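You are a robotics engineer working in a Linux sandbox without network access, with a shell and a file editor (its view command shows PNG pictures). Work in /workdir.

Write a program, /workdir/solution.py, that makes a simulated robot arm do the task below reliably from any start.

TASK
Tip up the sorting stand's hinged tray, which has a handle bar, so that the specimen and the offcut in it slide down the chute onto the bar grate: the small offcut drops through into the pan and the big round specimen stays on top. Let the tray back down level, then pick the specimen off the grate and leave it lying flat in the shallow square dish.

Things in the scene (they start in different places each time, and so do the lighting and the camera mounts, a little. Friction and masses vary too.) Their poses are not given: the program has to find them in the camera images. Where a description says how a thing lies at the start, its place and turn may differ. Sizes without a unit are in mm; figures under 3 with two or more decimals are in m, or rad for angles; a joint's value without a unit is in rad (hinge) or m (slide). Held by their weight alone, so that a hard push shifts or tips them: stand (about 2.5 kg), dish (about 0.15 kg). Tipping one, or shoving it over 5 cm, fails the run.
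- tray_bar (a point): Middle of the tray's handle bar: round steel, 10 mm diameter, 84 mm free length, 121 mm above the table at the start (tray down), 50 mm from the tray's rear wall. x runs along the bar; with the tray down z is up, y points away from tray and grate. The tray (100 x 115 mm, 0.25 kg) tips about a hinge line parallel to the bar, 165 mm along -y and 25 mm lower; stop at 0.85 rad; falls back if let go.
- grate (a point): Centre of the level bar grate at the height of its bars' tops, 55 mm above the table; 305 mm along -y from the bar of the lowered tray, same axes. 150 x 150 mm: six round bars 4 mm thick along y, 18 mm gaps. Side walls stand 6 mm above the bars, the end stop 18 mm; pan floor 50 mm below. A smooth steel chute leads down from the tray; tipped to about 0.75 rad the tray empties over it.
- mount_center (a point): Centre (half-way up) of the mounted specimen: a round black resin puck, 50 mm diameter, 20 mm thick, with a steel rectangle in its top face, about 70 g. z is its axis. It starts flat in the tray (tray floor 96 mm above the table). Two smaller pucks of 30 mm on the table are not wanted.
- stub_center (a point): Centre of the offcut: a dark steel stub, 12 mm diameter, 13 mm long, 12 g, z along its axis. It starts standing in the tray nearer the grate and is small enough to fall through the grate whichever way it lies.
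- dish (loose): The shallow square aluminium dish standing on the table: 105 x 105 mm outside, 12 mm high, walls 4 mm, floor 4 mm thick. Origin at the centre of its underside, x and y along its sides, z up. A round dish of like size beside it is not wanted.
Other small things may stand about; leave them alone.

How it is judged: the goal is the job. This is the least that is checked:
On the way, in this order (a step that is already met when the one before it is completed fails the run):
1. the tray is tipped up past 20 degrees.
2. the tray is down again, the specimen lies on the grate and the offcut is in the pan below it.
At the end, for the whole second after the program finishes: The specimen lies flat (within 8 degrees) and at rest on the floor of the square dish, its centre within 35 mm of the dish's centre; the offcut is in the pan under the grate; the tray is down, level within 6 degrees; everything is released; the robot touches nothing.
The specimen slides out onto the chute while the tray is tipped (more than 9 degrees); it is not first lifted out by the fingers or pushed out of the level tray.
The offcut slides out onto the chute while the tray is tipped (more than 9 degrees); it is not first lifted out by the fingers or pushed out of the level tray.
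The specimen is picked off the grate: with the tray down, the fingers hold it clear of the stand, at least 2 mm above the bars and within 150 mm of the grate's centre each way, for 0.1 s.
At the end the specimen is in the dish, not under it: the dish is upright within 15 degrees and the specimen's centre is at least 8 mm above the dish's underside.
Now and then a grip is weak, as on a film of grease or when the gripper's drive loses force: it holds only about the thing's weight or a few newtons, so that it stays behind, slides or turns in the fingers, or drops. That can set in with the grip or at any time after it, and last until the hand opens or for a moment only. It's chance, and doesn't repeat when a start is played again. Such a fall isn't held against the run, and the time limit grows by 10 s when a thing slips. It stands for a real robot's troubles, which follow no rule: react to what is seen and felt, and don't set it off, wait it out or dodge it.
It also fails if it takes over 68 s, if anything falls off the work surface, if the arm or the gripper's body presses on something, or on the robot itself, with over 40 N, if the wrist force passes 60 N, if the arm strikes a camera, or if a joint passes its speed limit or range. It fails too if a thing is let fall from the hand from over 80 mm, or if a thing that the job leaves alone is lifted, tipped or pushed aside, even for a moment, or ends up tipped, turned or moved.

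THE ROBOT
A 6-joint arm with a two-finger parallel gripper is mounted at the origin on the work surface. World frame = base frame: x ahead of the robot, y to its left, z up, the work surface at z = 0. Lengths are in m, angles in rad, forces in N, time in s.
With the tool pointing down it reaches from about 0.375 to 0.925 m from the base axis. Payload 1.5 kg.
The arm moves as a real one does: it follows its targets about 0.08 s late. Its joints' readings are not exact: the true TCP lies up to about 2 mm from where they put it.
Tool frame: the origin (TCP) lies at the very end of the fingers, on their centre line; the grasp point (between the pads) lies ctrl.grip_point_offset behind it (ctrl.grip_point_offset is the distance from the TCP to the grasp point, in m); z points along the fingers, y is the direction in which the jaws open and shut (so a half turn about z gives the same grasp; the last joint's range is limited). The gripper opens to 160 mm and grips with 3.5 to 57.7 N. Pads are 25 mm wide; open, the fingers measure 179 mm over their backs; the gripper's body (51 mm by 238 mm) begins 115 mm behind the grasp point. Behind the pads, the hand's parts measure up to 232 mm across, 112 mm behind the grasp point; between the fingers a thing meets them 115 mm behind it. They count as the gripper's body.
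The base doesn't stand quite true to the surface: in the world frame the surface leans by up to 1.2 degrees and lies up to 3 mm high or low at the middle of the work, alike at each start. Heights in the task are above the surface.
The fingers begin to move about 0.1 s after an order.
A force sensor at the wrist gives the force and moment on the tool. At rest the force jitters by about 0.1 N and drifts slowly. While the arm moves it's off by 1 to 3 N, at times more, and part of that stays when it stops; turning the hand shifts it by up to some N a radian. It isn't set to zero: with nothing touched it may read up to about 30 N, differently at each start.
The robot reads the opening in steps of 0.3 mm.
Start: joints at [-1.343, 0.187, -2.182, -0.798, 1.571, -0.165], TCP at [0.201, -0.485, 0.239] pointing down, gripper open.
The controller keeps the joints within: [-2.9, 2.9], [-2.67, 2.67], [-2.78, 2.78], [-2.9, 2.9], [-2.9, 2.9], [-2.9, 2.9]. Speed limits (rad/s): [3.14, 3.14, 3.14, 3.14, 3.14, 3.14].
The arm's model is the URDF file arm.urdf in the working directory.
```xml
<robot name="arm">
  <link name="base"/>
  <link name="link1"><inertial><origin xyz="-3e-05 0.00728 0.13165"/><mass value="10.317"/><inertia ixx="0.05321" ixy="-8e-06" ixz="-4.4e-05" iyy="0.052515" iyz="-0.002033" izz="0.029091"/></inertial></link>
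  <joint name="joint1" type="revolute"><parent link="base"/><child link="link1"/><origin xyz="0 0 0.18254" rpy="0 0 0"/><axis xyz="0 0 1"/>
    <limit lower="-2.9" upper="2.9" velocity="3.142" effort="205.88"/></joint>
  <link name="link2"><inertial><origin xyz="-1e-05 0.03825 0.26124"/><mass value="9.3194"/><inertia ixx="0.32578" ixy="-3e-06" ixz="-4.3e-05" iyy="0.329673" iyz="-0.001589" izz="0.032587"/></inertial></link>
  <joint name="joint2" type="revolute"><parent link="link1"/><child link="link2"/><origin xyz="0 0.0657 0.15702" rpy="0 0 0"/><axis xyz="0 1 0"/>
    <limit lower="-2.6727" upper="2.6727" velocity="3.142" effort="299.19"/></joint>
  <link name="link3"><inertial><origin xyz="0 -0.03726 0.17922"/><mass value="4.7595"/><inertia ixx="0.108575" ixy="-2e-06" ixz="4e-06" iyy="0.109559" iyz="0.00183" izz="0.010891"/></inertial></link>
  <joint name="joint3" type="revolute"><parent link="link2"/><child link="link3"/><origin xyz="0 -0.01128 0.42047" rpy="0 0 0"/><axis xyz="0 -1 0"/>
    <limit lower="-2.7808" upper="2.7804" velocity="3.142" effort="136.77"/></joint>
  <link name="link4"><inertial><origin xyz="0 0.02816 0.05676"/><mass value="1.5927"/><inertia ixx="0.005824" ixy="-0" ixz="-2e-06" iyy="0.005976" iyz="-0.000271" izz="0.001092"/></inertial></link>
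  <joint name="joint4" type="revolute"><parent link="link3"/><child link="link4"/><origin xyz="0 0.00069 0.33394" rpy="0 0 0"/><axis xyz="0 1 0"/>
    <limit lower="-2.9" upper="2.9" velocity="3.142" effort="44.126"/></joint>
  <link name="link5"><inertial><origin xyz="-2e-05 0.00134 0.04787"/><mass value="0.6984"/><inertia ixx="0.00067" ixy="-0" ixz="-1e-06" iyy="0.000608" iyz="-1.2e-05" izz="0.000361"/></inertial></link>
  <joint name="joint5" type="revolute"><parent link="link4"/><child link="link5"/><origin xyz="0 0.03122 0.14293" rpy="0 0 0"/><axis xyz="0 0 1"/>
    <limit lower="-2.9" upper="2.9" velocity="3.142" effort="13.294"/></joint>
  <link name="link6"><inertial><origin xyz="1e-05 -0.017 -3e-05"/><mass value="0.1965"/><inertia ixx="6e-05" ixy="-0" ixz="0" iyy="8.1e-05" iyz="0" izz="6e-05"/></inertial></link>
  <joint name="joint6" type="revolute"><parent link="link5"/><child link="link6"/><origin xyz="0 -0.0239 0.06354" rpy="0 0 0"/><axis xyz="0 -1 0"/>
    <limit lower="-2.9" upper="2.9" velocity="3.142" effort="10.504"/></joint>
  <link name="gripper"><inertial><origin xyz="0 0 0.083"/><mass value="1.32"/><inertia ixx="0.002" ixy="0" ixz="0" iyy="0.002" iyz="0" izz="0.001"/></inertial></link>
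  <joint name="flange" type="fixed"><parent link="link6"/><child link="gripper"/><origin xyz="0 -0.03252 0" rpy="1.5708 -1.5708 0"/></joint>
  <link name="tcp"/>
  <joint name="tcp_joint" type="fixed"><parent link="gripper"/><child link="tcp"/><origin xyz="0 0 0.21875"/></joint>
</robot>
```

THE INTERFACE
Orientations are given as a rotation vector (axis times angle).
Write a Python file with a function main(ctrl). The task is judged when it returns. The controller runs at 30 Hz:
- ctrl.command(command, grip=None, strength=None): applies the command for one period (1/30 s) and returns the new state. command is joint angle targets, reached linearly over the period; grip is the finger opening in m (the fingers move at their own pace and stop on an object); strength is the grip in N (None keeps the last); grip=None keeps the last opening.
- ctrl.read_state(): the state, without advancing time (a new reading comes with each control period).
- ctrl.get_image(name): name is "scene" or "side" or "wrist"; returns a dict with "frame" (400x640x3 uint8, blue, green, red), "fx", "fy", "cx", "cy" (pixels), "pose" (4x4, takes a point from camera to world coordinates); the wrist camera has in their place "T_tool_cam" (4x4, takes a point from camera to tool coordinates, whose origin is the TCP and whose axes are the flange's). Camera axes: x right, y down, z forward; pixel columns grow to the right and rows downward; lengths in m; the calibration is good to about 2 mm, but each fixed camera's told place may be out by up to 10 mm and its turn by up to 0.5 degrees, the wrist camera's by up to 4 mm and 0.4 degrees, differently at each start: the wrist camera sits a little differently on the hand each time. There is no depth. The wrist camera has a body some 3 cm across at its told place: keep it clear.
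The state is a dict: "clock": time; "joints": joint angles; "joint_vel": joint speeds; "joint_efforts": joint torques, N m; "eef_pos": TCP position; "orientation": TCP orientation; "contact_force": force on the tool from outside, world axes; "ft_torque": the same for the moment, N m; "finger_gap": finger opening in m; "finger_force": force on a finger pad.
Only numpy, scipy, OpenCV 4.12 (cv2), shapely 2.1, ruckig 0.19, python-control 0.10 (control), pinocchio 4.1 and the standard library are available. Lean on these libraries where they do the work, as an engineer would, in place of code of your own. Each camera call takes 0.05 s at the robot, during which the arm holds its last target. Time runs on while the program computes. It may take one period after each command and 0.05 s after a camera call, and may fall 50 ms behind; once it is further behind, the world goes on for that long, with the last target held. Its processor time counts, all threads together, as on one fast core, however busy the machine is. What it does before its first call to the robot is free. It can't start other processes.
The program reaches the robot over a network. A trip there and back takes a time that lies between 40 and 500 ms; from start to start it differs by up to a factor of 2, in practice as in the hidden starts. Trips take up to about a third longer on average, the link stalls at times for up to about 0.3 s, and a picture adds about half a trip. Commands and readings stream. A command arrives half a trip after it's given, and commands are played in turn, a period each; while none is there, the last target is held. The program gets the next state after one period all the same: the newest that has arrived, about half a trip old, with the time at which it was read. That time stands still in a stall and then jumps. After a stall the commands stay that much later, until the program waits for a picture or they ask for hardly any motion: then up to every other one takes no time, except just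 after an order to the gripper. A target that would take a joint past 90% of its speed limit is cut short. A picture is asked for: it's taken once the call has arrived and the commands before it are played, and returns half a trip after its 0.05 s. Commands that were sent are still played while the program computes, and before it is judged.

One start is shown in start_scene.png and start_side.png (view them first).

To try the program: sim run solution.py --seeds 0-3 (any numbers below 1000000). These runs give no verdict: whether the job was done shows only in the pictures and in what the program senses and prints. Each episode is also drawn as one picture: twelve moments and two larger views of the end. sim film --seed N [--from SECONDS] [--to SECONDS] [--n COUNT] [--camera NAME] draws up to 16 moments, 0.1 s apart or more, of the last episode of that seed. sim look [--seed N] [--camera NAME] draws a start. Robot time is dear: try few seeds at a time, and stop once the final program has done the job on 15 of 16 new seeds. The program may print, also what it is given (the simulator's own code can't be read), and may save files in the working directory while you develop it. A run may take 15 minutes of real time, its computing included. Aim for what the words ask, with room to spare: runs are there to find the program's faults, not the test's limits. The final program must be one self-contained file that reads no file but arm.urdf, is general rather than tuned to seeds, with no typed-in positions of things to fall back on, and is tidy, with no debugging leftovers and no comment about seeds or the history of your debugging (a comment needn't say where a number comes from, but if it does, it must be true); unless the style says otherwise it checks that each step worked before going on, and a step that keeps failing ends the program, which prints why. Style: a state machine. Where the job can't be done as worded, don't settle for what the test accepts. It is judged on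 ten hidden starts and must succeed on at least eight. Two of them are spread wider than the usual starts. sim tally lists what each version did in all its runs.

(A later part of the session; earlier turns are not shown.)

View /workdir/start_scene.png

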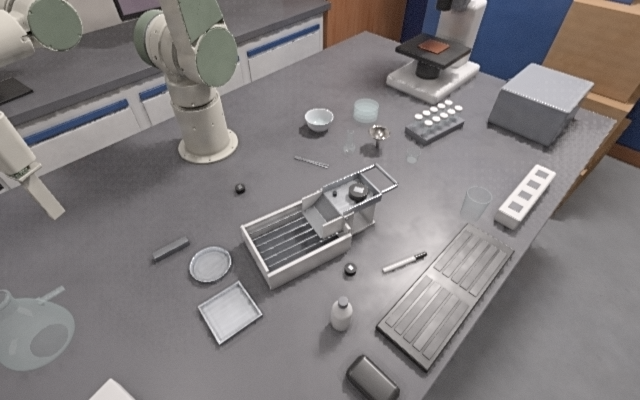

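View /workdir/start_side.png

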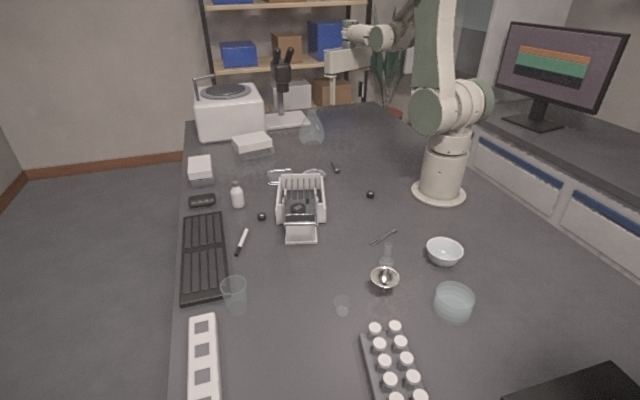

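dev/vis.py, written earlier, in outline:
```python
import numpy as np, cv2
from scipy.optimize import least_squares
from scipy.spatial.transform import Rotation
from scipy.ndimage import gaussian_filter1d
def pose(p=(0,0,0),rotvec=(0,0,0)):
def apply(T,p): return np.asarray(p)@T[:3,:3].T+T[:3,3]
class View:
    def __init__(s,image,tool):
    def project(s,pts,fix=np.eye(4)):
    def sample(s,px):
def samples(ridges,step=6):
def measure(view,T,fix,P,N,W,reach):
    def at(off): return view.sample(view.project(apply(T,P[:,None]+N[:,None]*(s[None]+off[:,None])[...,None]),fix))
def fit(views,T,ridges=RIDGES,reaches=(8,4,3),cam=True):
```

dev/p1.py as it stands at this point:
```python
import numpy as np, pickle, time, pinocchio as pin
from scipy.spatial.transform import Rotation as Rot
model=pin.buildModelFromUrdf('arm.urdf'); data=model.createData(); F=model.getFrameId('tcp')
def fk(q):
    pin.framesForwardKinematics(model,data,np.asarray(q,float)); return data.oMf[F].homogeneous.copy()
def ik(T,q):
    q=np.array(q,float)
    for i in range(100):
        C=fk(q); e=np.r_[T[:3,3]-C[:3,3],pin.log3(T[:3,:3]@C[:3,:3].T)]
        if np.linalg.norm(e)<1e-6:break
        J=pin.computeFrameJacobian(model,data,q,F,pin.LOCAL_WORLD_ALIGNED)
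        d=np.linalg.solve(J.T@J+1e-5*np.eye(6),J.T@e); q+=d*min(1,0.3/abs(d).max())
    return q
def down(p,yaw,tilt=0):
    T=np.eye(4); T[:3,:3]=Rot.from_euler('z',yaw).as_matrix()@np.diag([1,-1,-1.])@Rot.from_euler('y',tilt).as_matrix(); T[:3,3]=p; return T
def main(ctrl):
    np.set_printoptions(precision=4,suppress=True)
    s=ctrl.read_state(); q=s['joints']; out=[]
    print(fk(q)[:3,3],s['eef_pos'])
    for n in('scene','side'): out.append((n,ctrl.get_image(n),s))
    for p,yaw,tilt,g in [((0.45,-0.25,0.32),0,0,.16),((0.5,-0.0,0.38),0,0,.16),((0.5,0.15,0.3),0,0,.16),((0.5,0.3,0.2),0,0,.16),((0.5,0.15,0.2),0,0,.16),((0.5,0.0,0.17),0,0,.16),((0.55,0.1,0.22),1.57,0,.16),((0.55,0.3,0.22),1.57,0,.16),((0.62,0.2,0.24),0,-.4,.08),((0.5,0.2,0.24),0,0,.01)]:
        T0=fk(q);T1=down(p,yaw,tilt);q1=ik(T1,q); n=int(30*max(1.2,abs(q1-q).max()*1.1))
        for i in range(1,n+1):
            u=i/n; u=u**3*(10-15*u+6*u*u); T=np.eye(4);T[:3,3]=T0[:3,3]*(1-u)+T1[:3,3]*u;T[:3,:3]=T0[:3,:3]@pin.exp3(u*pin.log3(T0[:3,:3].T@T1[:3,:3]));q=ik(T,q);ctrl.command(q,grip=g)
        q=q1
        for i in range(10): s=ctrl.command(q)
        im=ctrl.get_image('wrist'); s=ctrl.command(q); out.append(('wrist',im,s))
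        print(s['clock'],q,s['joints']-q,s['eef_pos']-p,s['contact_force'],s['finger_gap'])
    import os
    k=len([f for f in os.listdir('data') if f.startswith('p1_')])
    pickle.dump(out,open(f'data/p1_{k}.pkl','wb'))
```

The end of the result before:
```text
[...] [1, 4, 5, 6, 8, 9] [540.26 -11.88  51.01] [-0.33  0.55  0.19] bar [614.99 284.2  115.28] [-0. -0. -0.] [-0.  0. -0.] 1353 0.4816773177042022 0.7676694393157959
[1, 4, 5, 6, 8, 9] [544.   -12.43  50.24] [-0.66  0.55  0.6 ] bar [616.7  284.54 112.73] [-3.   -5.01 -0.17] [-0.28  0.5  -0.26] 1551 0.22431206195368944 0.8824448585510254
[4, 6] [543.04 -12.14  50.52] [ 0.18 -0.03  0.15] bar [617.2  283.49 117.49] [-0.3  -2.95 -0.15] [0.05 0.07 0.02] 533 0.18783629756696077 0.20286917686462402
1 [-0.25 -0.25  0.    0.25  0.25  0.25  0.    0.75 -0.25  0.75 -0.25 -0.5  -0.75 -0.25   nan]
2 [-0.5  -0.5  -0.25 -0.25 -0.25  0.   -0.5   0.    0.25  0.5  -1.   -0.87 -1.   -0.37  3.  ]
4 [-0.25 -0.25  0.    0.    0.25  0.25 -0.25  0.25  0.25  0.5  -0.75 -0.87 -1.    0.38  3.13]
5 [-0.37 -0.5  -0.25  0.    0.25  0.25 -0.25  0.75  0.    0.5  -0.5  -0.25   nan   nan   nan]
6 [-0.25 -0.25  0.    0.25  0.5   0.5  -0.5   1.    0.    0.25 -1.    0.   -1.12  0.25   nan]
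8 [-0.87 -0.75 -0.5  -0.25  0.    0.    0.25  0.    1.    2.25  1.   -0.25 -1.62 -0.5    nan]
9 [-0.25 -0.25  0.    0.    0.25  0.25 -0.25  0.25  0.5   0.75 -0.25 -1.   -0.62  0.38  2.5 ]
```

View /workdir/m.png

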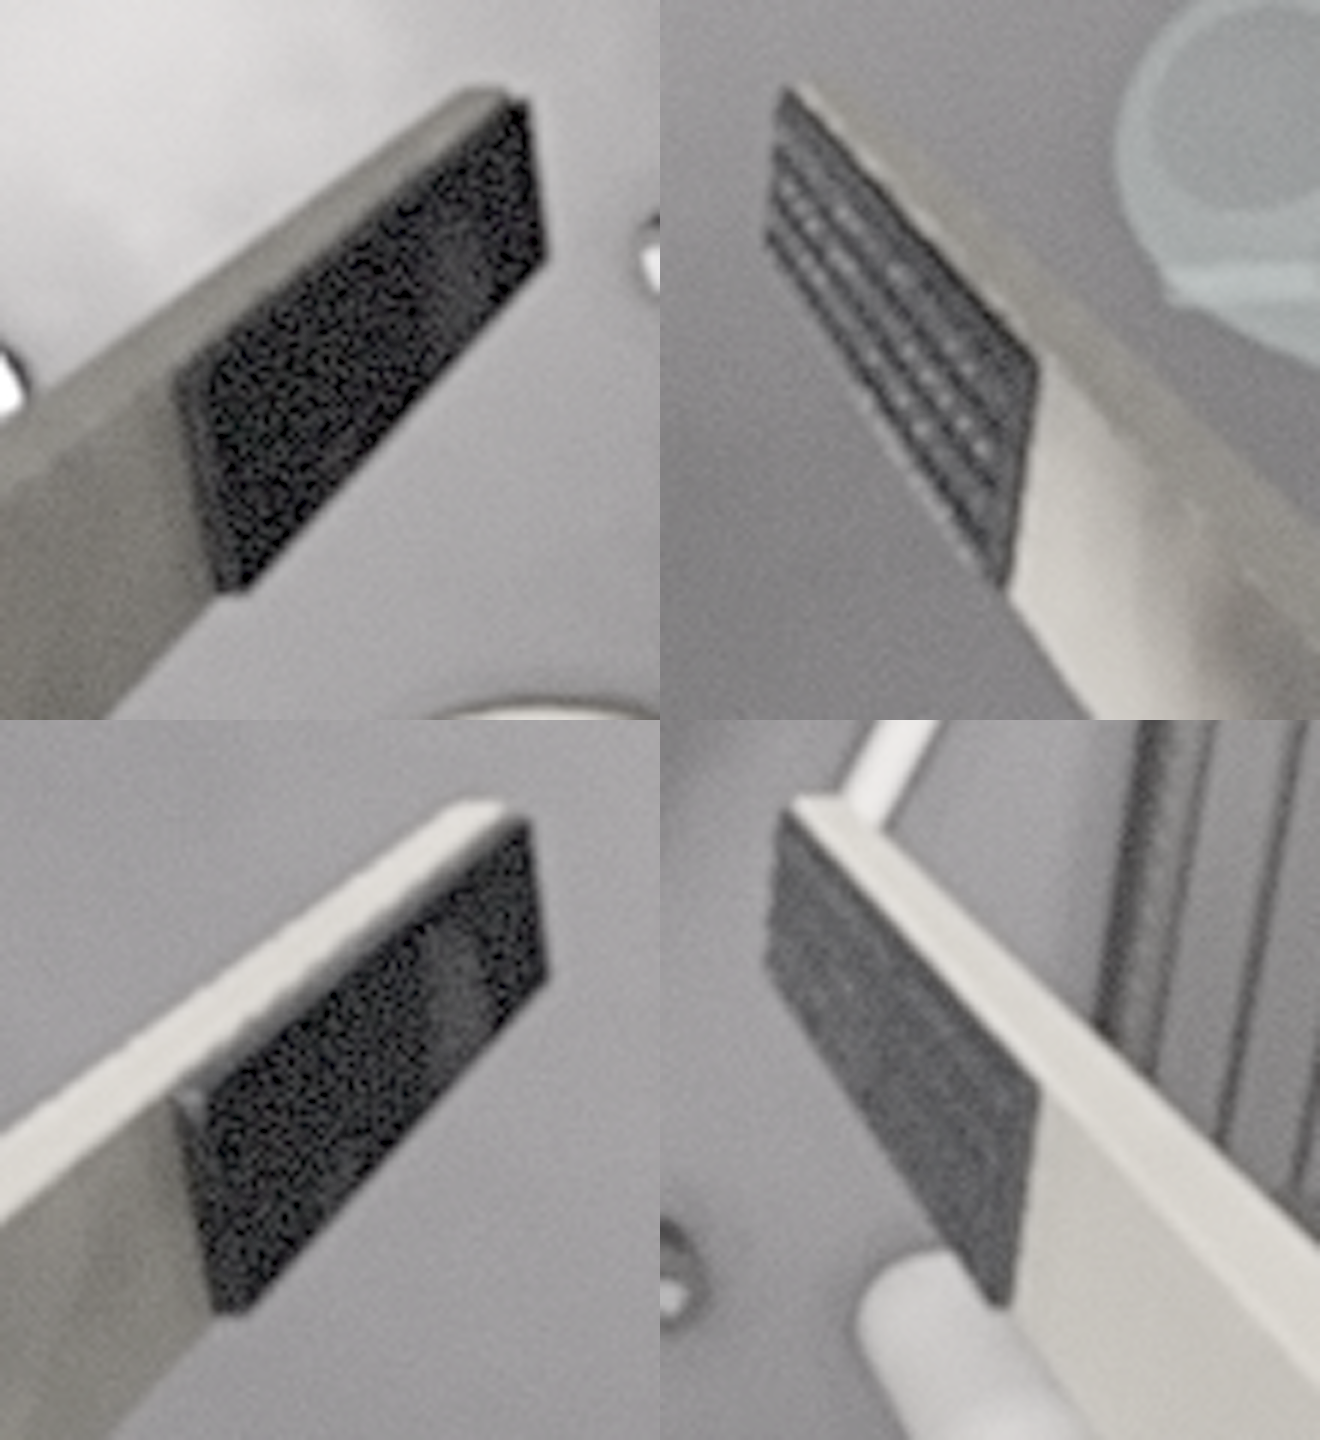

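```bash
cd /workdir; cat > dev/t2.py <<'E'
import sys;sys.path.insert(0,'dev')
from vis import *
import pickle,time
np.set_printoptions(precision=3,suppress=True,linewidth=200)
o=pickle.load(open('data/p1_0.pkl','rb'))
V=[View(im,pose(s['eef_pos'],s['orientation'])) for n,im,s in o[2:]]
def proj(s,pts,fix=np.eye(4)):
    c=apply(np.linalg.inv(s.tool@s.mount@fix),pts);u=c[...,:2]/c[...,2:]
    return u*(1+L[0]*(u*u).sum(-1,keepdims=True))*s.f*(1+L[1])+s.c+L[2:4]
View.project=proj
T=pose((.541,-.012,.051),(0,0,-.246))
def ridges(g):
    return [(1,x,-2,-50,65,4) for x in(-55,-33,-11,11,33,55)]+[(1,x*g[0],6,-65,130,8) for x in(-1,1)]+[(0,g[1],g[7],-68,68,6)]+[(1,x*g[2],g[3],160,245,3) for x in(-1,1)]+[(0,g[4],g[3],-40,40,3)]+[(1,x*g[5],g[6],262,295,5) for x in(-1,1)]+[(0,305,66,-38,38,8)]
g0=np.array([79,-78,48.5,66,252,45,66,18.])
for lens in ([1e-7]*4,[.1,1e-7,1e-7,1e-7],[.1,.02,3,3]):
  x=np.zeros(24);sig=np.r_[[.05]*3,[.02,.02,.1],[3e-3]*3,[.005]*3,[5]*8,lens]
  L=x[20:];VV=[V[i] for i in (0,1,2,3,4,5,6,8,9)]
  for reach in (8,5,4,3,3):
    P,N,W,I=samples(ridges(g0+x[12:20]));L=x[20:]
    M=[measure(v,T@pose(x[:3],x[3:6]),pose(x[6:9],x[9:12]),P,N,W,reach*MM) for v in VV]
    def res(x):
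        global L;L=x[20:]
        Pw=apply(T@pose(x[:3],x[3:6]),samples(ridges(g0+x[12:20]))[0]);fix=pose(x[6:9],x[9:12])
        return np.concatenate([((v.project(Pw[ok],fix)-px[ok])*n[ok]).sum(1) for v,(ok,px,n,_) in zip(VV,M)]+[x/sig])
    r=least_squares(res,x,loss='soft_l1',f_scale=.5,x_scale=sig,max_nfev=15);x=r.x
  L=x[20:];S=T@pose(x[:3],x[3:6])
  print(S[:3,3]*1e3,np.degrees(x[3:6]),x[6:9]*1e3,np.degrees(x[9:12]),'\n',g0+x[12:20],L,np.median(abs(r.fun)),r.cost)
  for v,(ok,px,n,s) in zip(VV,M):
    print(np.array([np.median(s[ok&(I==k)])*1e3 if (ok&(I==k)).sum()>3 else np.nan for k in range(15)]))
E
python dev/t2.py
```

```text
[544.271 -10.427  49.415] [-0.146  0.339  0.504] [-3.845 -5.191  3.358] [-0.229  0.596 -0.354] 
 [ 78.746 -79.736  47.809  61.889 251.251  44.944  65.093  15.627] [-0.  0.  0. -0.] 0.16004647526824745 73.96917642503129
[ 0.    0.    0.   -0.25  0.    0.    0.5   0.5   0.     nan   nan   nan   nan   nan   nan]
[ 0.25  0.    0.25  0.25  0.    0.25  0.25  0.75 -0.25  0.    0.    0.   -0.25 -0.25 -0.25]
[-0.25  -0.25   0.    -0.25  -0.25  -0.25  -0.25   0.     0.     0.     0.     0.    -0.5   -0.875 -0.25 ]
[ 0.25  0.25  0.25  0.    0.    0.    0.25 -0.25  0.25  0.75  0.75 -0.25  0.5   0.5  -0.25]
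[ 0.     0.     0.     0.     0.    -0.25   0.     0.     0.     0.    -0.25   0.    -0.25  -0.375  0.   ]
[ 0.   -0.25 -0.25 -0.25  0.   -0.25  0.25  0.    0.   -0.5  -0.25  0.     nan   nan   nan]
[ 0.    0.    0.25  0.    0.    0.    0.    0.25 -0.5  -0.25  0.    0.   -0.75 -0.5   0.5 ]
[-0.5  -0.25 -0.5  -0.25 -0.25 -0.25  0.5   0.    0.    0.    0.5   0.25  0.    0.    1.75]
[ 0.     0.     0.     0.     0.    -0.125  0.     0.     0.25   0.25   0.25   0.    -0.25  -0.25   0.   ]
[544.267 -10.478  49.378] [-0.113  0.329  0.502] [-3.675 -5.218  3.648] [-0.227  0.573 -0.358] 
 [ 78.723 -79.642  47.778  61.882 251.287  44.966  64.876  15.673] [-0.001 -0.     0.    -0.   ] 0.16342444649557503 72.8117252105039
[ 0.    -0.125  0.    -0.25   0.     0.     0.5    0.75   0.       nan    nan    nan    nan    nan    nan]
[ 0.25   0.     0.25   0.25   0.     0.125  0.25   0.75  -0.25   0.     0.25   0.    -0.25  -0.25  -0.25 ]
[-0.25  -0.25   0.    -0.25  -0.25  -0.25  -0.25   0.     0.    -0.25   0.     0.    -0.5   -0.875 -0.25 ]
[ 0.25  0.25  0.25  0.    0.    0.    0.25  0.    0.    0.75  0.5   0.    0.5   0.5  -0.25]
[ 0.     0.     0.     0.    -0.25  -0.25   0.    -0.25   0.     0.    -0.25  -0.125 -0.25  -0.25   0.   ]
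[ 0.   -0.25 -0.25 -0.25 -0.25 -0.25  0.25  0.    0.   -0.5  -0.25  0.     nan   nan   nan]
[ 0.    0.    0.25  0.    0.    0.    0.    0.25 -0.5  -0.25  0.    0.   -0.75 -0.5   0.5 ]
[-0.5   -0.375 -0.5   -0.25  -0.25  -0.25   0.5    0.     0.     0.     0.5    0.25   0.     0.     1.75 ]
[ 0.125  0.     0.     0.     0.    -0.25   0.     0.     0.25   0.25   0.25   0.    -0.25  -0.25  -0.25 ]
[544.142 -10.425  49.531] [-0.114  0.286  0.478] [-3.47  -5.169  3.867] [-0.049  0.619 -0.35 ] 
 [ 78.767 -79.539  47.821  61.712 251.281  44.962  64.895  15.63 ] [-0.001 -0.     0.491 -0.94 ] 0.15486097986903058 70.36399343561573
[ 0.    -0.125  0.    -0.25   0.     0.     0.75   0.75   0.       nan    nan    nan    nan    nan    nan]
[ 0.     0.     0.125  0.     0.     0.     0.25   0.75  -0.25   0.     0.     0.25  -0.25  -0.375  0.   ]
[-0.25  -0.25  -0.25  -0.25  -0.25  -0.25  -0.25   0.     0.    -0.25   0.     0.    -0.625 -0.875 -0.25 ]
[ 0.    0.25  0.25  0.    0.    0.    0.25  0.    0.    0.75  0.75  0.    0.5   0.5  -0.25]
[ 0.     0.     0.     0.    -0.25  -0.25   0.     0.     0.     0.    -0.25   0.    -0.25  -0.375  0.   ]
[ 0.    -0.25  -0.25  -0.25  -0.125 -0.25   0.25   0.     0.    -0.25  -0.25   0.       nan    nan    nan]
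[ 0.25  0.    0.    0.    0.    0.    0.    0.25 -0.5   0.    0.    0.   -0.75 -0.5   0.5 ]
[-0.5   -0.5   -0.5   -0.25  -0.25  -0.25   0.25   0.25   0.25   0.     0.5    0.375  0.     0.     1.75 ]
[ 0.    0.    0.    0.    0.    0.    0.    0.    0.25  0.25  0.25  0.   -0.25 -0.25  0.  ]
```

```bash
cd /workdir; cat > dev/t3.py <<'E'
import sys;sys.path.insert(0,'dev')
from vis import *
import pickle,time
np.set_printoptions(precision=2,suppress=True,linewidth=200)
o=pickle.load(open('data/p1_0.pkl','rb'))
v=View(o[2][1],np.eye(4))
for fix in (np.eye(4),pose(np.array([-3.845,-5.191,3.358])*1e-3,np.radians([-0.229,0.596,-0.354]))):
  C=v.mount@fix
  for px,y in [((187.4,231.2),-1),((191.1,258.3),-1),((140.1,313.4),-1),((134,279),-1),((405.1,229.6),1),((401.8,253.8),1),((441.8,313.4),1),((448,276.3),1)]:
    d=C[:3,:3]@np.r_[(px-v.c)/v.f,1];t=(y*.08-C[1,3])/d[1];print((C[:3,3]+t*d)*1e3)
  print()
E
python dev/t3.py; cat > dev/p2.py <<'E'
import pickle,os,numpy as np
def main(ctrl):
    im=ctrl.get_image('wrist'); print(im['fx'],im['cx'],im['cy'],np.round(im['T_tool_cam'][:3].ravel(),4))
    k=len([f for f in os.listdir('data') if f.startswith('p2_')])
    pickle.dump(im,open(f'data/p2_{k}_{os.getpid()}.pkl','wb'))
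E
sim run dev/p2.py --seeds 1-4 | grep -v -e peaks -e drawn; ls data
```

```text
[  7.64 -80.    -2.04]
[-14.79 -80.    -1.64]
[-14.66 -80.   -67.13]
[  6.17 -80.   -66.79]
[11.79 80.   -9.  ]
[-8.34 80.   -6.69]
[ -8.39  80.   -75.09]
[ 13.34  80.   -75.97]

[ 11.44 -80.    -0.19]
[-10.83 -80.     0.53]
[ -9.86 -80.   -64.78]
[ 10.69 -80.   -64.62]
[13.95 80.   -0.66]
[-6.4  80.    1.06]
[ -6.99  80.   -67.72]
[ 15.18  80.   -68.17]

seed 1: ran (1.45 s)
  printed:
    281.073229290031 314.40908811114264 201.65460068873256 [ 9.000e-04 -9.641e-01 -2.657e-01  8.470e-02  1.000e+00  1.100e-03
     -6.000e-04  1.490e-02  9.000e-04 -2.657e-01  9.641e-01 -1.984e-01]
seed 2: ran (1.56 s)
  printed:
    281.073229290031 314.40908811114264 201.65460068873256 [ 9.000e-04 -9.641e-01 -2.657e-01  8.470e-02  1.000e+00  1.100e-03
     -6.000e-04  1.490e-02  9.000e-04 -2.657e-01  9.641e-01 -1.984e-01]
seed 3: ran (1.43 s)
  printed:
    281.073229290031 314.40908811114264 201.65460068873256 [ 9.000e-04 -9.641e-01 -2.657e-01  8.470e-02  1.000e+00  1.100e-03
     -6.000e-04  1.490e-02  9.000e-04 -2.657e-01  9.641e-01 -1.984e-01]
seed 4: ran (1.47 s)
  printed:
    281.073229290031 314.40908811114264 201.65460068873256 [ 9.000e-04 -9.641e-01 -2.657e-01  8.470e-02  1.000e+00  1.100e-03
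     -6.000e-04  1.490e-02  9.000e-04 -2.657e-01  9.641e-01 -1.984e-01]
4 run
p0.pkl
p1_0.pkl
p2_0_4482.pkl
p2_1_4480.pkl
p2_2_4484.pkl
p2_3_4483.pkl
```

```bash
cd /workdir; cat > dev/t4.py <<'E'
import sys;sys.path.insert(0,'dev')
from vis import *
import pickle,time,glob
np.set_printoptions(precision=2,suppress=True,linewidth=200)
o=pickle.load(open('data/p1_0.pkl','rb'))
G=[[(View(o[k][1],np.eye(4)),o[k][2]['finger_gap']*500) for k in (2,8,10)]]+[[(View(pickle.load(open(f,'rb')),np.eye(4)),79.96)] for f in sorted(glob.glob('data/p2_*'))]
def model(g,h):
    a,b,t,L,zt=g;P=[];N=[];D=[];I=[]
    for s,far,near in((-1,-a,b),(1,-b,a)):
        E=[([(x,s*h,zt) for x in np.linspace(-6,6,8)],(0,0,1),(1,0,0)),([(far,s*h,z) for z in np.linspace(-58,-6,14)],(-1,0,0),(0,0,1)),
           ([(near,s*(h+t),z) for z in np.linspace(-58,-6,14)],(1,0,0),(0,0,1)),([(x,s*(h+t),L) for x in np.linspace(-6,6,8)],(0,0,-1),(1,0,0))]
        for p,n,d in E:
            P+=p;N+=[n]*len(p);D+=[d]*len(p);I+=[I[-1]+1 if I else 0]*len(p)
    return np.array(P)*MM,np.array(N,float),np.array(D,float),np.array(I)
def meas(v,fix,P,N,D,reach):
    p=v.project(P,fix);t=v.project(P+D*1e-3,fix)-p;n=t[:,::-1]*[1,-1];n/=np.linalg.norm(n,axis=1,keepdims=True)
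    n*=np.sign(((v.project(P+N*1e-3,fix)-p)*n).sum(1))[:,None]
    s=np.arange(-reach,reach+.01,.2);q=p[:,None]+n[:,None]*s[None,:,None]
    a,b=v.sample(q+n[:,None]),v.sample(q-n[:,None]);r=gaussian_filter1d((a-b)/(b+40),2,axis=1);k=r.argmax(1)
    return (k>0)&(k<len(s)-1),p+n*s[k,None],n,s[k]
g0=np.array([12.5,9.5,2,-65,0]);x=np.zeros(5+6*len(G));sig=np.r_[[2,2,1,3,.01],([4e-3]*3+[.006]*3)*len(G)]
for reach in(10,6,4,3,3):
    fx=lambda x,i:pose(x[5+6*i:8+6*i],x[8+6*i:11+6*i])
    M=[[meas(v,fx(x,i),*model(g0+x[:5],h)[:3],reach) for v,h in g] for i,g in enumerate(G)]
    def res(x):
        return np.concatenate([((v.project(model(g0+x[:5],h)[0][ok],fx(x,i))-px[ok])*n[ok]).sum(1) for i,g in enumerate(G) for (v,h),(ok,px,n,_) in zip(g,M[i])]+[x/sig*.7])
    x=least_squares(res,x,loss='soft_l1',f_scale=.5,x_scale=sig).x
print(g0+x[:5]);I=model(g0,80)[3]
for i,g in enumerate(G):
    print(x[5+6*i:8+6*i]*1e3,np.degrees(x[8+6*i:11+6*i]))
    for ok,px,n,s in M[i]:print('   ',np.array([np.median(s[I==k]) for k in range(8)]))
E
python dev/t4.py
```

```text
[ 10.44  11.33   1.95 -65.71  -0.  ]
[-1.47 -2.19  3.75] [0.04 0.16 0.73]
    [ 0.  -0.1  0.1  0.   0.  -1.   0.  -0.3]
    [ 0.2  0.2 -2.1  0.2  0.   0.4 -0.4 -0.2]
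    [-0.1  0.1  0.   0.2 -0.4 -0.1  0.4  0. ]
[0.66 1.61 0.48] [-0.01 -0.22  0.68]
    [ 0.2  0.6  0.4  0.1 -0.1  0.   0.  -0.1]
[ 2.69 -0.94  3.31] [ 0.21 -0.05  0.57]
    [0.3 0.4 0.3 0.2 0.2 0.2 0.  0. ]
[-3.67  0.55  2.69] [ 0.06  0.69 -0.03]
    [-1.8  0.   0.2 -0.4 -0.2 -0.6 -0.5  0. ]
[ 0.38 -1.93  1.78] [ 0.12 -0.32  0.41]
    [ 0.   0.  -0.1  0.  -0.1 -0.6 -0.4  0. ]
```

```bash
cd /workdir; python - <<'E'
import re
s=open('dev/p1.py').read()
i=s.index("[((0.45,-0.25");j=s.index("]:\n",i)
s=s[:i]+"[((0.47,0,0.40),0,0,.16),((0.5,-0.25,0.2),0,0,.16),((0.5,0.13,0.25),0,0,.12),((0.54,0.08,0.25),1.5,0,.16),((0.56,0.13,0.25),2.7,0,.12),((0.54,0.2,0.25),-1.5,0,.08),((0.6,0.13,0.25),0,-.4,.16),((0.55,0.13,0.25),0,.35,.08),((0.53,0.25,0.2),0,0,.16)"+s[j:]
s=s.replace("((0.54,0.2,0.25),-1.5","((0.54,0.13,0.25),.6,0,.16),((0.54,0.2,0.25),-1.5")
s=s.replace("f'data/p1_{k}.pkl'","f'data/p3_{os.getpid()}.pkl'")
open('dev/p3.py','w').write(s)
E
sim run dev/p3.py --seeds 4,1,6 | grep -e seed -e peaks; ls data
python -c "
import pickle,cv2,numpy as np,glob
r=[]
for f in sorted(glob.glob('data/p3_*')):
  o=pickle.load(open(f,'rb'));r.append(np.hstack([o[k][1]['frame'] for k in (2,3,11)]))
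cv2.imwrite('m.png',np.vstack(r))"
```

View /workdir/m.png

```text
seed 4: ran (23.13 s)
  peaks (forces smoothed over 0.04 s; joint_speed as a share of its limit): {'wrist_N': 7.06, 'joint_speed': 0.63}
seed 1: ran (23.03 s)
  peaks (forces smoothed over 0.04 s; joint_speed as a share of its limit): {'wrist_N': 4.12, 'joint_speed': 0.63}
seed 6: ran (23.01 s)
  peaks (forces smoothed over 0.04 s; joint_speed as a share of its limit): {'wrist_N': 16.03, 'joint_speed': 0.6}
seed 1 drawn, picture: /workdir/pics/film_10_1.png
seed 4 drawn, picture: /workdir/pics/film_10_4.png
seed 6 drawn, picture: /workdir/pics/film_10_6.png
p0.pkl
p1_0.pkl
p2_0_4482.pkl
p2_1_4480.pkl
p2_2_4484.pkl
p2_3_4483.pkl
p3_4736.pkl
p3_4738.pkl
p3_4740.pkl
```

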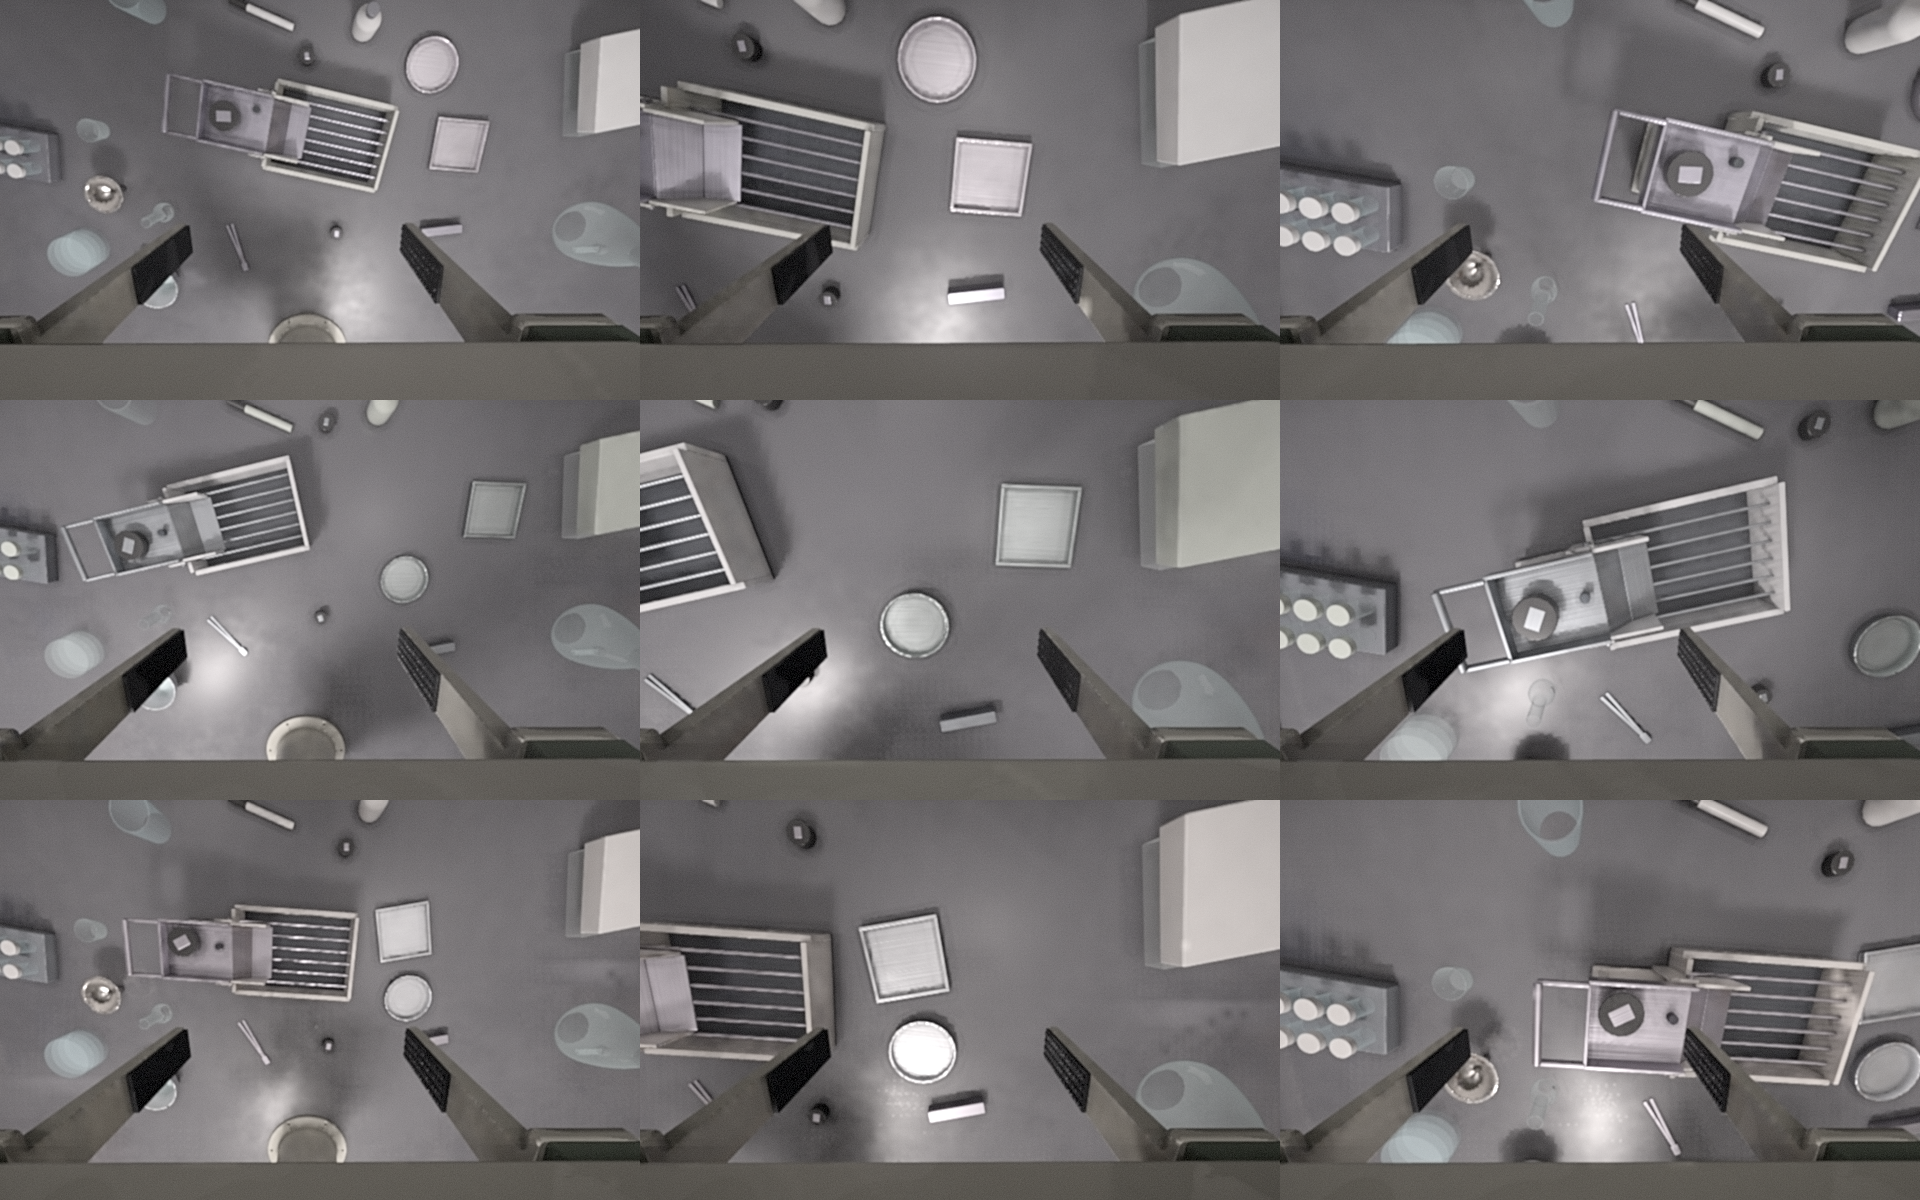

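```bash
cd /workdir; cat >> dev/vis.py <<'E'
RIDGES=[(1,x,-2,-50,65,4) for x in(-55,-33,-11,11,33,55)]+[(1,x,6,-65,130,8) for x in(-78.8,78.8)]+[(0,-79.5,17,-68,68,6)]+[(1,x,62,160,245,3) for x in(-47.8,47.8)]+[(0,251.3,62,-40,40,3)]+[(1,x,66,262,295,5) for x in(-45,45)]+[(0,305,66,-38,38,8)]
def plan(view,T,xs,ys,fix=np.eye(4)):
    X,Y=np.meshgrid(xs,ys)
    return view.sample(view.project(apply(T,np.stack([X,Y,0*X],-1)),fix))
def coarse(view):
    r=.003;c=np.array([.6,0]);g=np.arange(-150,151)*r
    top=plan(view,pose((*c,.057)),g,g);top=np.log(top+20)
    best=[]
    for yaw in np.radians(np.arange(0,180,3)):
        A=cv2.getRotationMatrix2D((150,150),np.degrees(yaw),1);im=cv2.warpAffine(top,A,top.shape,borderValue=np.nan)
        rx=np.nan_to_num(2*im-np.roll(im,2,1)-np.roll(im,-2,1)).clip(-.4,.4);ry=np.nan_to_num(2*im-np.roll(im,2,0)-np.roll(im,-2,0)).clip(-.4,.4)
        rx=cv2.blur(rx,(1,39));ry=cv2.blur(ry,(45,1))
        base=sum(np.roll(rx,round(x/3),1) for x in(-79,-55,-33,-11,11,33,55,79))
        for s in(1,-1):
            sc=base+2*np.roll(ry,s*27,0)+sum(np.roll(rx,(-s*35,x),(0,1)) for x in(-26,26))
            k=np.unravel_index(sc.argmax(),sc.shape);p=(np.array(k[::-1])-150)*r
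            best.append((sc[k],pose(np.r_[c,.055]+pose(rotvec=(0,0,yaw))[:3,:3]@np.r_[p,0],(0,0,yaw+(s<0)*np.pi))))
    best.sort(key=lambda b:-b[0]);return best
E
cat > dev/t5.py <<'E'
import sys;sys.path.insert(0,'dev')
from vis import *
import vis,pickle,time,glob
np.set_printoptions(precision=2,suppress=True,linewidth=200)
src=open('dev/t4.py').read();exec(src[src.index('def meas'):src.index('g0=')])
def model(g,h):
    fl,nl,fr,nr,tl,tr,L=g;P=[];N=[];D=[];I=[]
    for s,far,near,t in((-1,fl,nl,tl),(1,fr,nr,tr)):
        E=[([(x,s*h,0) for x in np.linspace(-6,6,8)],(0,0,1),(1,0,0)),([(far,s*h,z) for z in np.linspace(-58,-6,14)],(-1,0,0),(0,0,1)),
           ([(near,s*(h+t),z) for z in np.linspace(-58,-6,14)],(1,0,0),(0,0,1)),([(x,s*(h+t),L) for x in np.linspace(-6,6,8)],(0,0,-1),(1,0,0))]
        for p,n,d in E:
            P+=p;N+=[n]*len(p);D+=[d]*len(p);I+=[I[-1]+1 if I else 0]*len(p)
    return np.array(P)*MM,np.array(N,float),np.array(D,float),np.array(I)
g0=np.array([-10.5,11.3,-11.3,10.5,2,2,-65.7])
for f in sorted(glob.glob('data/p3_*'))+['data/p1_0.pkl']:
    o=pickle.load(open(f,'rb'))[2:];V=[View(im,pose(s['eef_pos'],s['orientation'])) for n,im,s in o]
    F=[(View(im,np.eye(4)),s['finger_gap']*500) for n,im,s in o if s['finger_gap']>.05]
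    t=time.time();b=coarse(V[0] if 'p3' in f else V[1]);print(f,time.time()-t,[(round(float(s),1),(T[:2,3]*1e3).round(),round(np.degrees(np.arctan2(T[1,0],T[0,0])))) for s,T in b[:4]])
    T=fit([V[0] if 'p3' in f else V[1]],b[0][1],RIDGES,cam=False)[0]
    P,N,W,I=samples(RIDGES);x=np.zeros(19);sig=np.r_[[.05]*3,[.02,.02,.1],[4e-3]*3,[.007]*3,[3]*7]
    for reach in(9,6,4,3,3):
        fix=pose(x[6:9],x[9:12])
        M=[measure(v,T@pose(x[:3],x[3:6]),fix,P,N,W,reach*MM) for v in V]
        K=[meas(v,fix,*model(g0+x[12:],h)[:3],reach) for v,h in F]
        def res(x):
            Pw=apply(T@pose(x[:3],x[3:6]),P);fix=pose(x[6:9],x[9:12])
            return np.concatenate([((v.project(Pw[ok],fix)-px[ok])*n[ok]).sum(1) for v,(ok,px,n,_) in zip(V,M)]+[((v.project(model(g0+x[12:],h)[0][ok],fix)-px[ok])*n[ok]).sum(1) for (v,h),(ok,px,n,_) in zip(F,K)]+[x/sig])
        r=least_squares(res,x,loss='soft_l1',f_scale=.5,x_scale=sig,max_nfev=15);x=r.x
    S=T@pose(x[:3],x[3:6]);print(S[:3,3]*1e3,S[:3,2]*57.3,x[6:9]*1e3,np.degrees(x[9:12]),g0+x[12:],np.median(abs(r.fun)))
    fix=pose(x[6:9],x[9:12])
    for v in V:
        v.mount=v.mount@fix;S1=fit([v],S,RIDGES,reaches=(4,3),cam=False)[0];print('    ',(S1-S)[:3,3]*1e3,(apply(S1,[0,.305,.066])-apply(S,[0,.305,.066]))*1e3,S1[:2,2]*57.3)
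E
python dev/t5.py
```

```text
data/p3_4736.pkl 0.3919825553894043 [(4.7, array([520., -72.]), -12), (3.9, array([520., -72.]), 168), (3.6, array([522., -72.]), -15), (3.6, array([521., -75.]), 165)]
[520.1  -70.94  49.49] [ 0.29 -0.13 57.3 ] [-1.7  -0.66 -0.49] [-0.18  0.28 -0.32] [-10.57  11.56  -7.92  13.01   2.51   2.02 -65.79] 0.19976755850270966
     [0.49 0.21 0.06] [ 0.86  0.47 -1.47] [0.44 0.14]
     [ 0.09 -0.09  0.65] [-0.17 -0.12  1.04] [ 0.   -0.14]
     [-0.   -0.32 -0.45] [ 0.54 -0.6   0.32] [ 0.34 -0.29]
     [ 0.02 -0.2   0.36] [-0.5  -0.08  0.29] [ 0.09 -0.07]
     [ 0.36 -0.13 -1.25] [-0.21  0.03 -1.44] [-0.04 -0.02]
     [-0.16  0.01  0.63] [-0.18 -0.01  0.73] [ 0.18 -0.12]
     [ 0.05  0.29 -1.35] [ 0.06  0.16 -0.77] [ 0.28 -0.24]
     [-1.12  0.04 -0.78] [ 0.08 -0.39  0.01] [ 0.66 -0.36]
     [-0.08  0.01  0.22] [-0.02 -0.14  0.82] [ 0.43 -0.27]
     [ 0.12  0.26 -0.3 ] [0.06 0.16 0.22] [ 0.29 -0.23]
data/p3_4738.pkl 0.34772706031799316 [(4.7, array([571.,  92.]), 12), (3.8, array([572.,  89.]), -168), (3.7, array([571.,  95.]), 15), (3.5, array([564., 121.]), -165)]
[571.67  90.34  49.6 ] [ 0.08 -0.13 57.3 ] [ 1.22 -3.54  2.58] [-0.1   0.27 -0.35] [-10.53  11.26  -7.64  12.81   2.58   2.21 -65.47] 0.18873332391946085
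     [ 0.55  0.08 -0.11] [ 0.46 -0.06  0.44] [ 0.03 -0.25]
     [ 0.08  0.43 -1.17] [ 0.67  0.77 -2.08] [0.2  0.07]
     [-0.06 -0.04 -0.04] [-0.03 -0.1   0.24] [ 0.09 -0.19]
     [ 0.09 -0.42  0.17] [ 0.08 -0.29 -0.44] [-0.06 -0.05]
     [ 0.13 -0.07 -0.17] [-0.56 -0.2  -0.32] [-0.09 -0.15]
     [-0.11 -0.03  0.04] [-0.16  0.2  -1.06] [-0.    0.06]
     [-0.05  0.1  -0.81] [-0.47 -0.43  1.08] [-0.02 -0.52]
     [-0.61 -0.11 -0.36] [ 1.31 -0.12  1.59] [ 0.47 -0.42]
     [ 0.1  -0.09  0.46] [-0.33 -0.21  0.55] [ 0.04 -0.16]
     [ 0.06  0.13 -0.45] [ 0.09  0.22 -0.82] [ 0.23 -0.03]
data/p3_4740.pkl 0.38791561126708984 [(4.6, array([494.,  -9.]), -3), (4.1, array([494.,  -7.]), -6), (3.9, array([494.,  -9.]), 177), (3.7, array([497.,  20.]), 174)]
[494.42  -6.53  49.58] [ 0.24 -0.13 57.3 ] [-2.97 -2.27  5.17] [-0.04  0.35 -0.4 ] [-10.9   11.04  -8.01  12.67   2.51   2.05 -65.6 ] 0.19297920961300746
     [0.47 0.06 0.1 ] [0.84 0.01 0.22] [ 0.33 -0.15]
     [ 0.05 -0.15  0.34] [ 0.37 -0.16  0.28] [ 0.16 -0.11]
     [-0.22  0.05 -0.22] [ 0.03 -0.02  0.02] [ 0.22 -0.17]
     [ 0.03 -0.4  -0.02] [-0.09 -0.39 -0.02] [ 0.01 -0.11]
     [ 0.06  0.01 -0.59] [-0.36 -0.1   0.03] [-0.1  -0.22]
     [-0.18 -0.1   0.25] [ 0.35 -0.35  1.23] [ 0.18 -0.31]
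     [-0.12 -0.14 -0.41] [-0.13 -0.28  0.23] [ 0.12 -0.24]
     [-0.89 -0.07 -0.44] [ 0.12 -0.21 -0.11] [ 0.54 -0.21]
     [ 0.   -0.26  0.05] [-0.05 -0.42  0.8 ] [ 0.25 -0.27]
     [ 0.22  0.31 -0.03] [0.45 0.1  0.85] [ 0.45 -0.3 ]
data/p1_0.pkl 0.4757113456726074 [(4.5, array([542.,  -9.]), -15), (4.5, array([543.,  -9.]), -12), (4.0, array([549.,  17.]), 165), (3.7, array([548.,  17.]), 168)]
[544.36 -10.37  48.84] [ 0.28 -0.11 57.3 ] [-3.53 -5.09  3.27] [-0.2   0.56 -0.35] [-10.12  11.65  -6.93  13.41   2.52   2.15 -65.05] 0.1789543914063767
     [ 0.07 -0.72  0.92] [ 0.63 -0.86  0.93] [ 0.08 -0.06]
     [ 0.35 -0.26  1.13] [-0.03  0.18 -0.47] [0.33 0.18]
     [-0.12  0.04 -0.18] [-0.29  0.23 -0.86] [0.31 0.01]
     [ 0.11 -0.24 -0.68] [ 0.66 -0.37 -0.69] [ 0.46 -0.15]
     [-0.06  0.01 -0.23] [-0.14  0.06 -0.37] [ 0.29 -0.09]
     [-0.09 -0.05  0.38] [-0.34  0.13 -0.16] [0.17 0.02]
     [0.07 0.18 0.62] [-0.51  0.38  0.32] [ 0.15 -0.02]
     [-0.35 -1.82 -0.1 ] [ 0.24 -1.58 -1.81] [-0.12  0.32]
     [0.11 1.01 0.52] [1.36 0.62 0.91] [ 0.41 -0.22]
     [ 0.1  -0.   -0.42] [ 0.14  0.02 -0.56] [ 0.42 -0.12]
```

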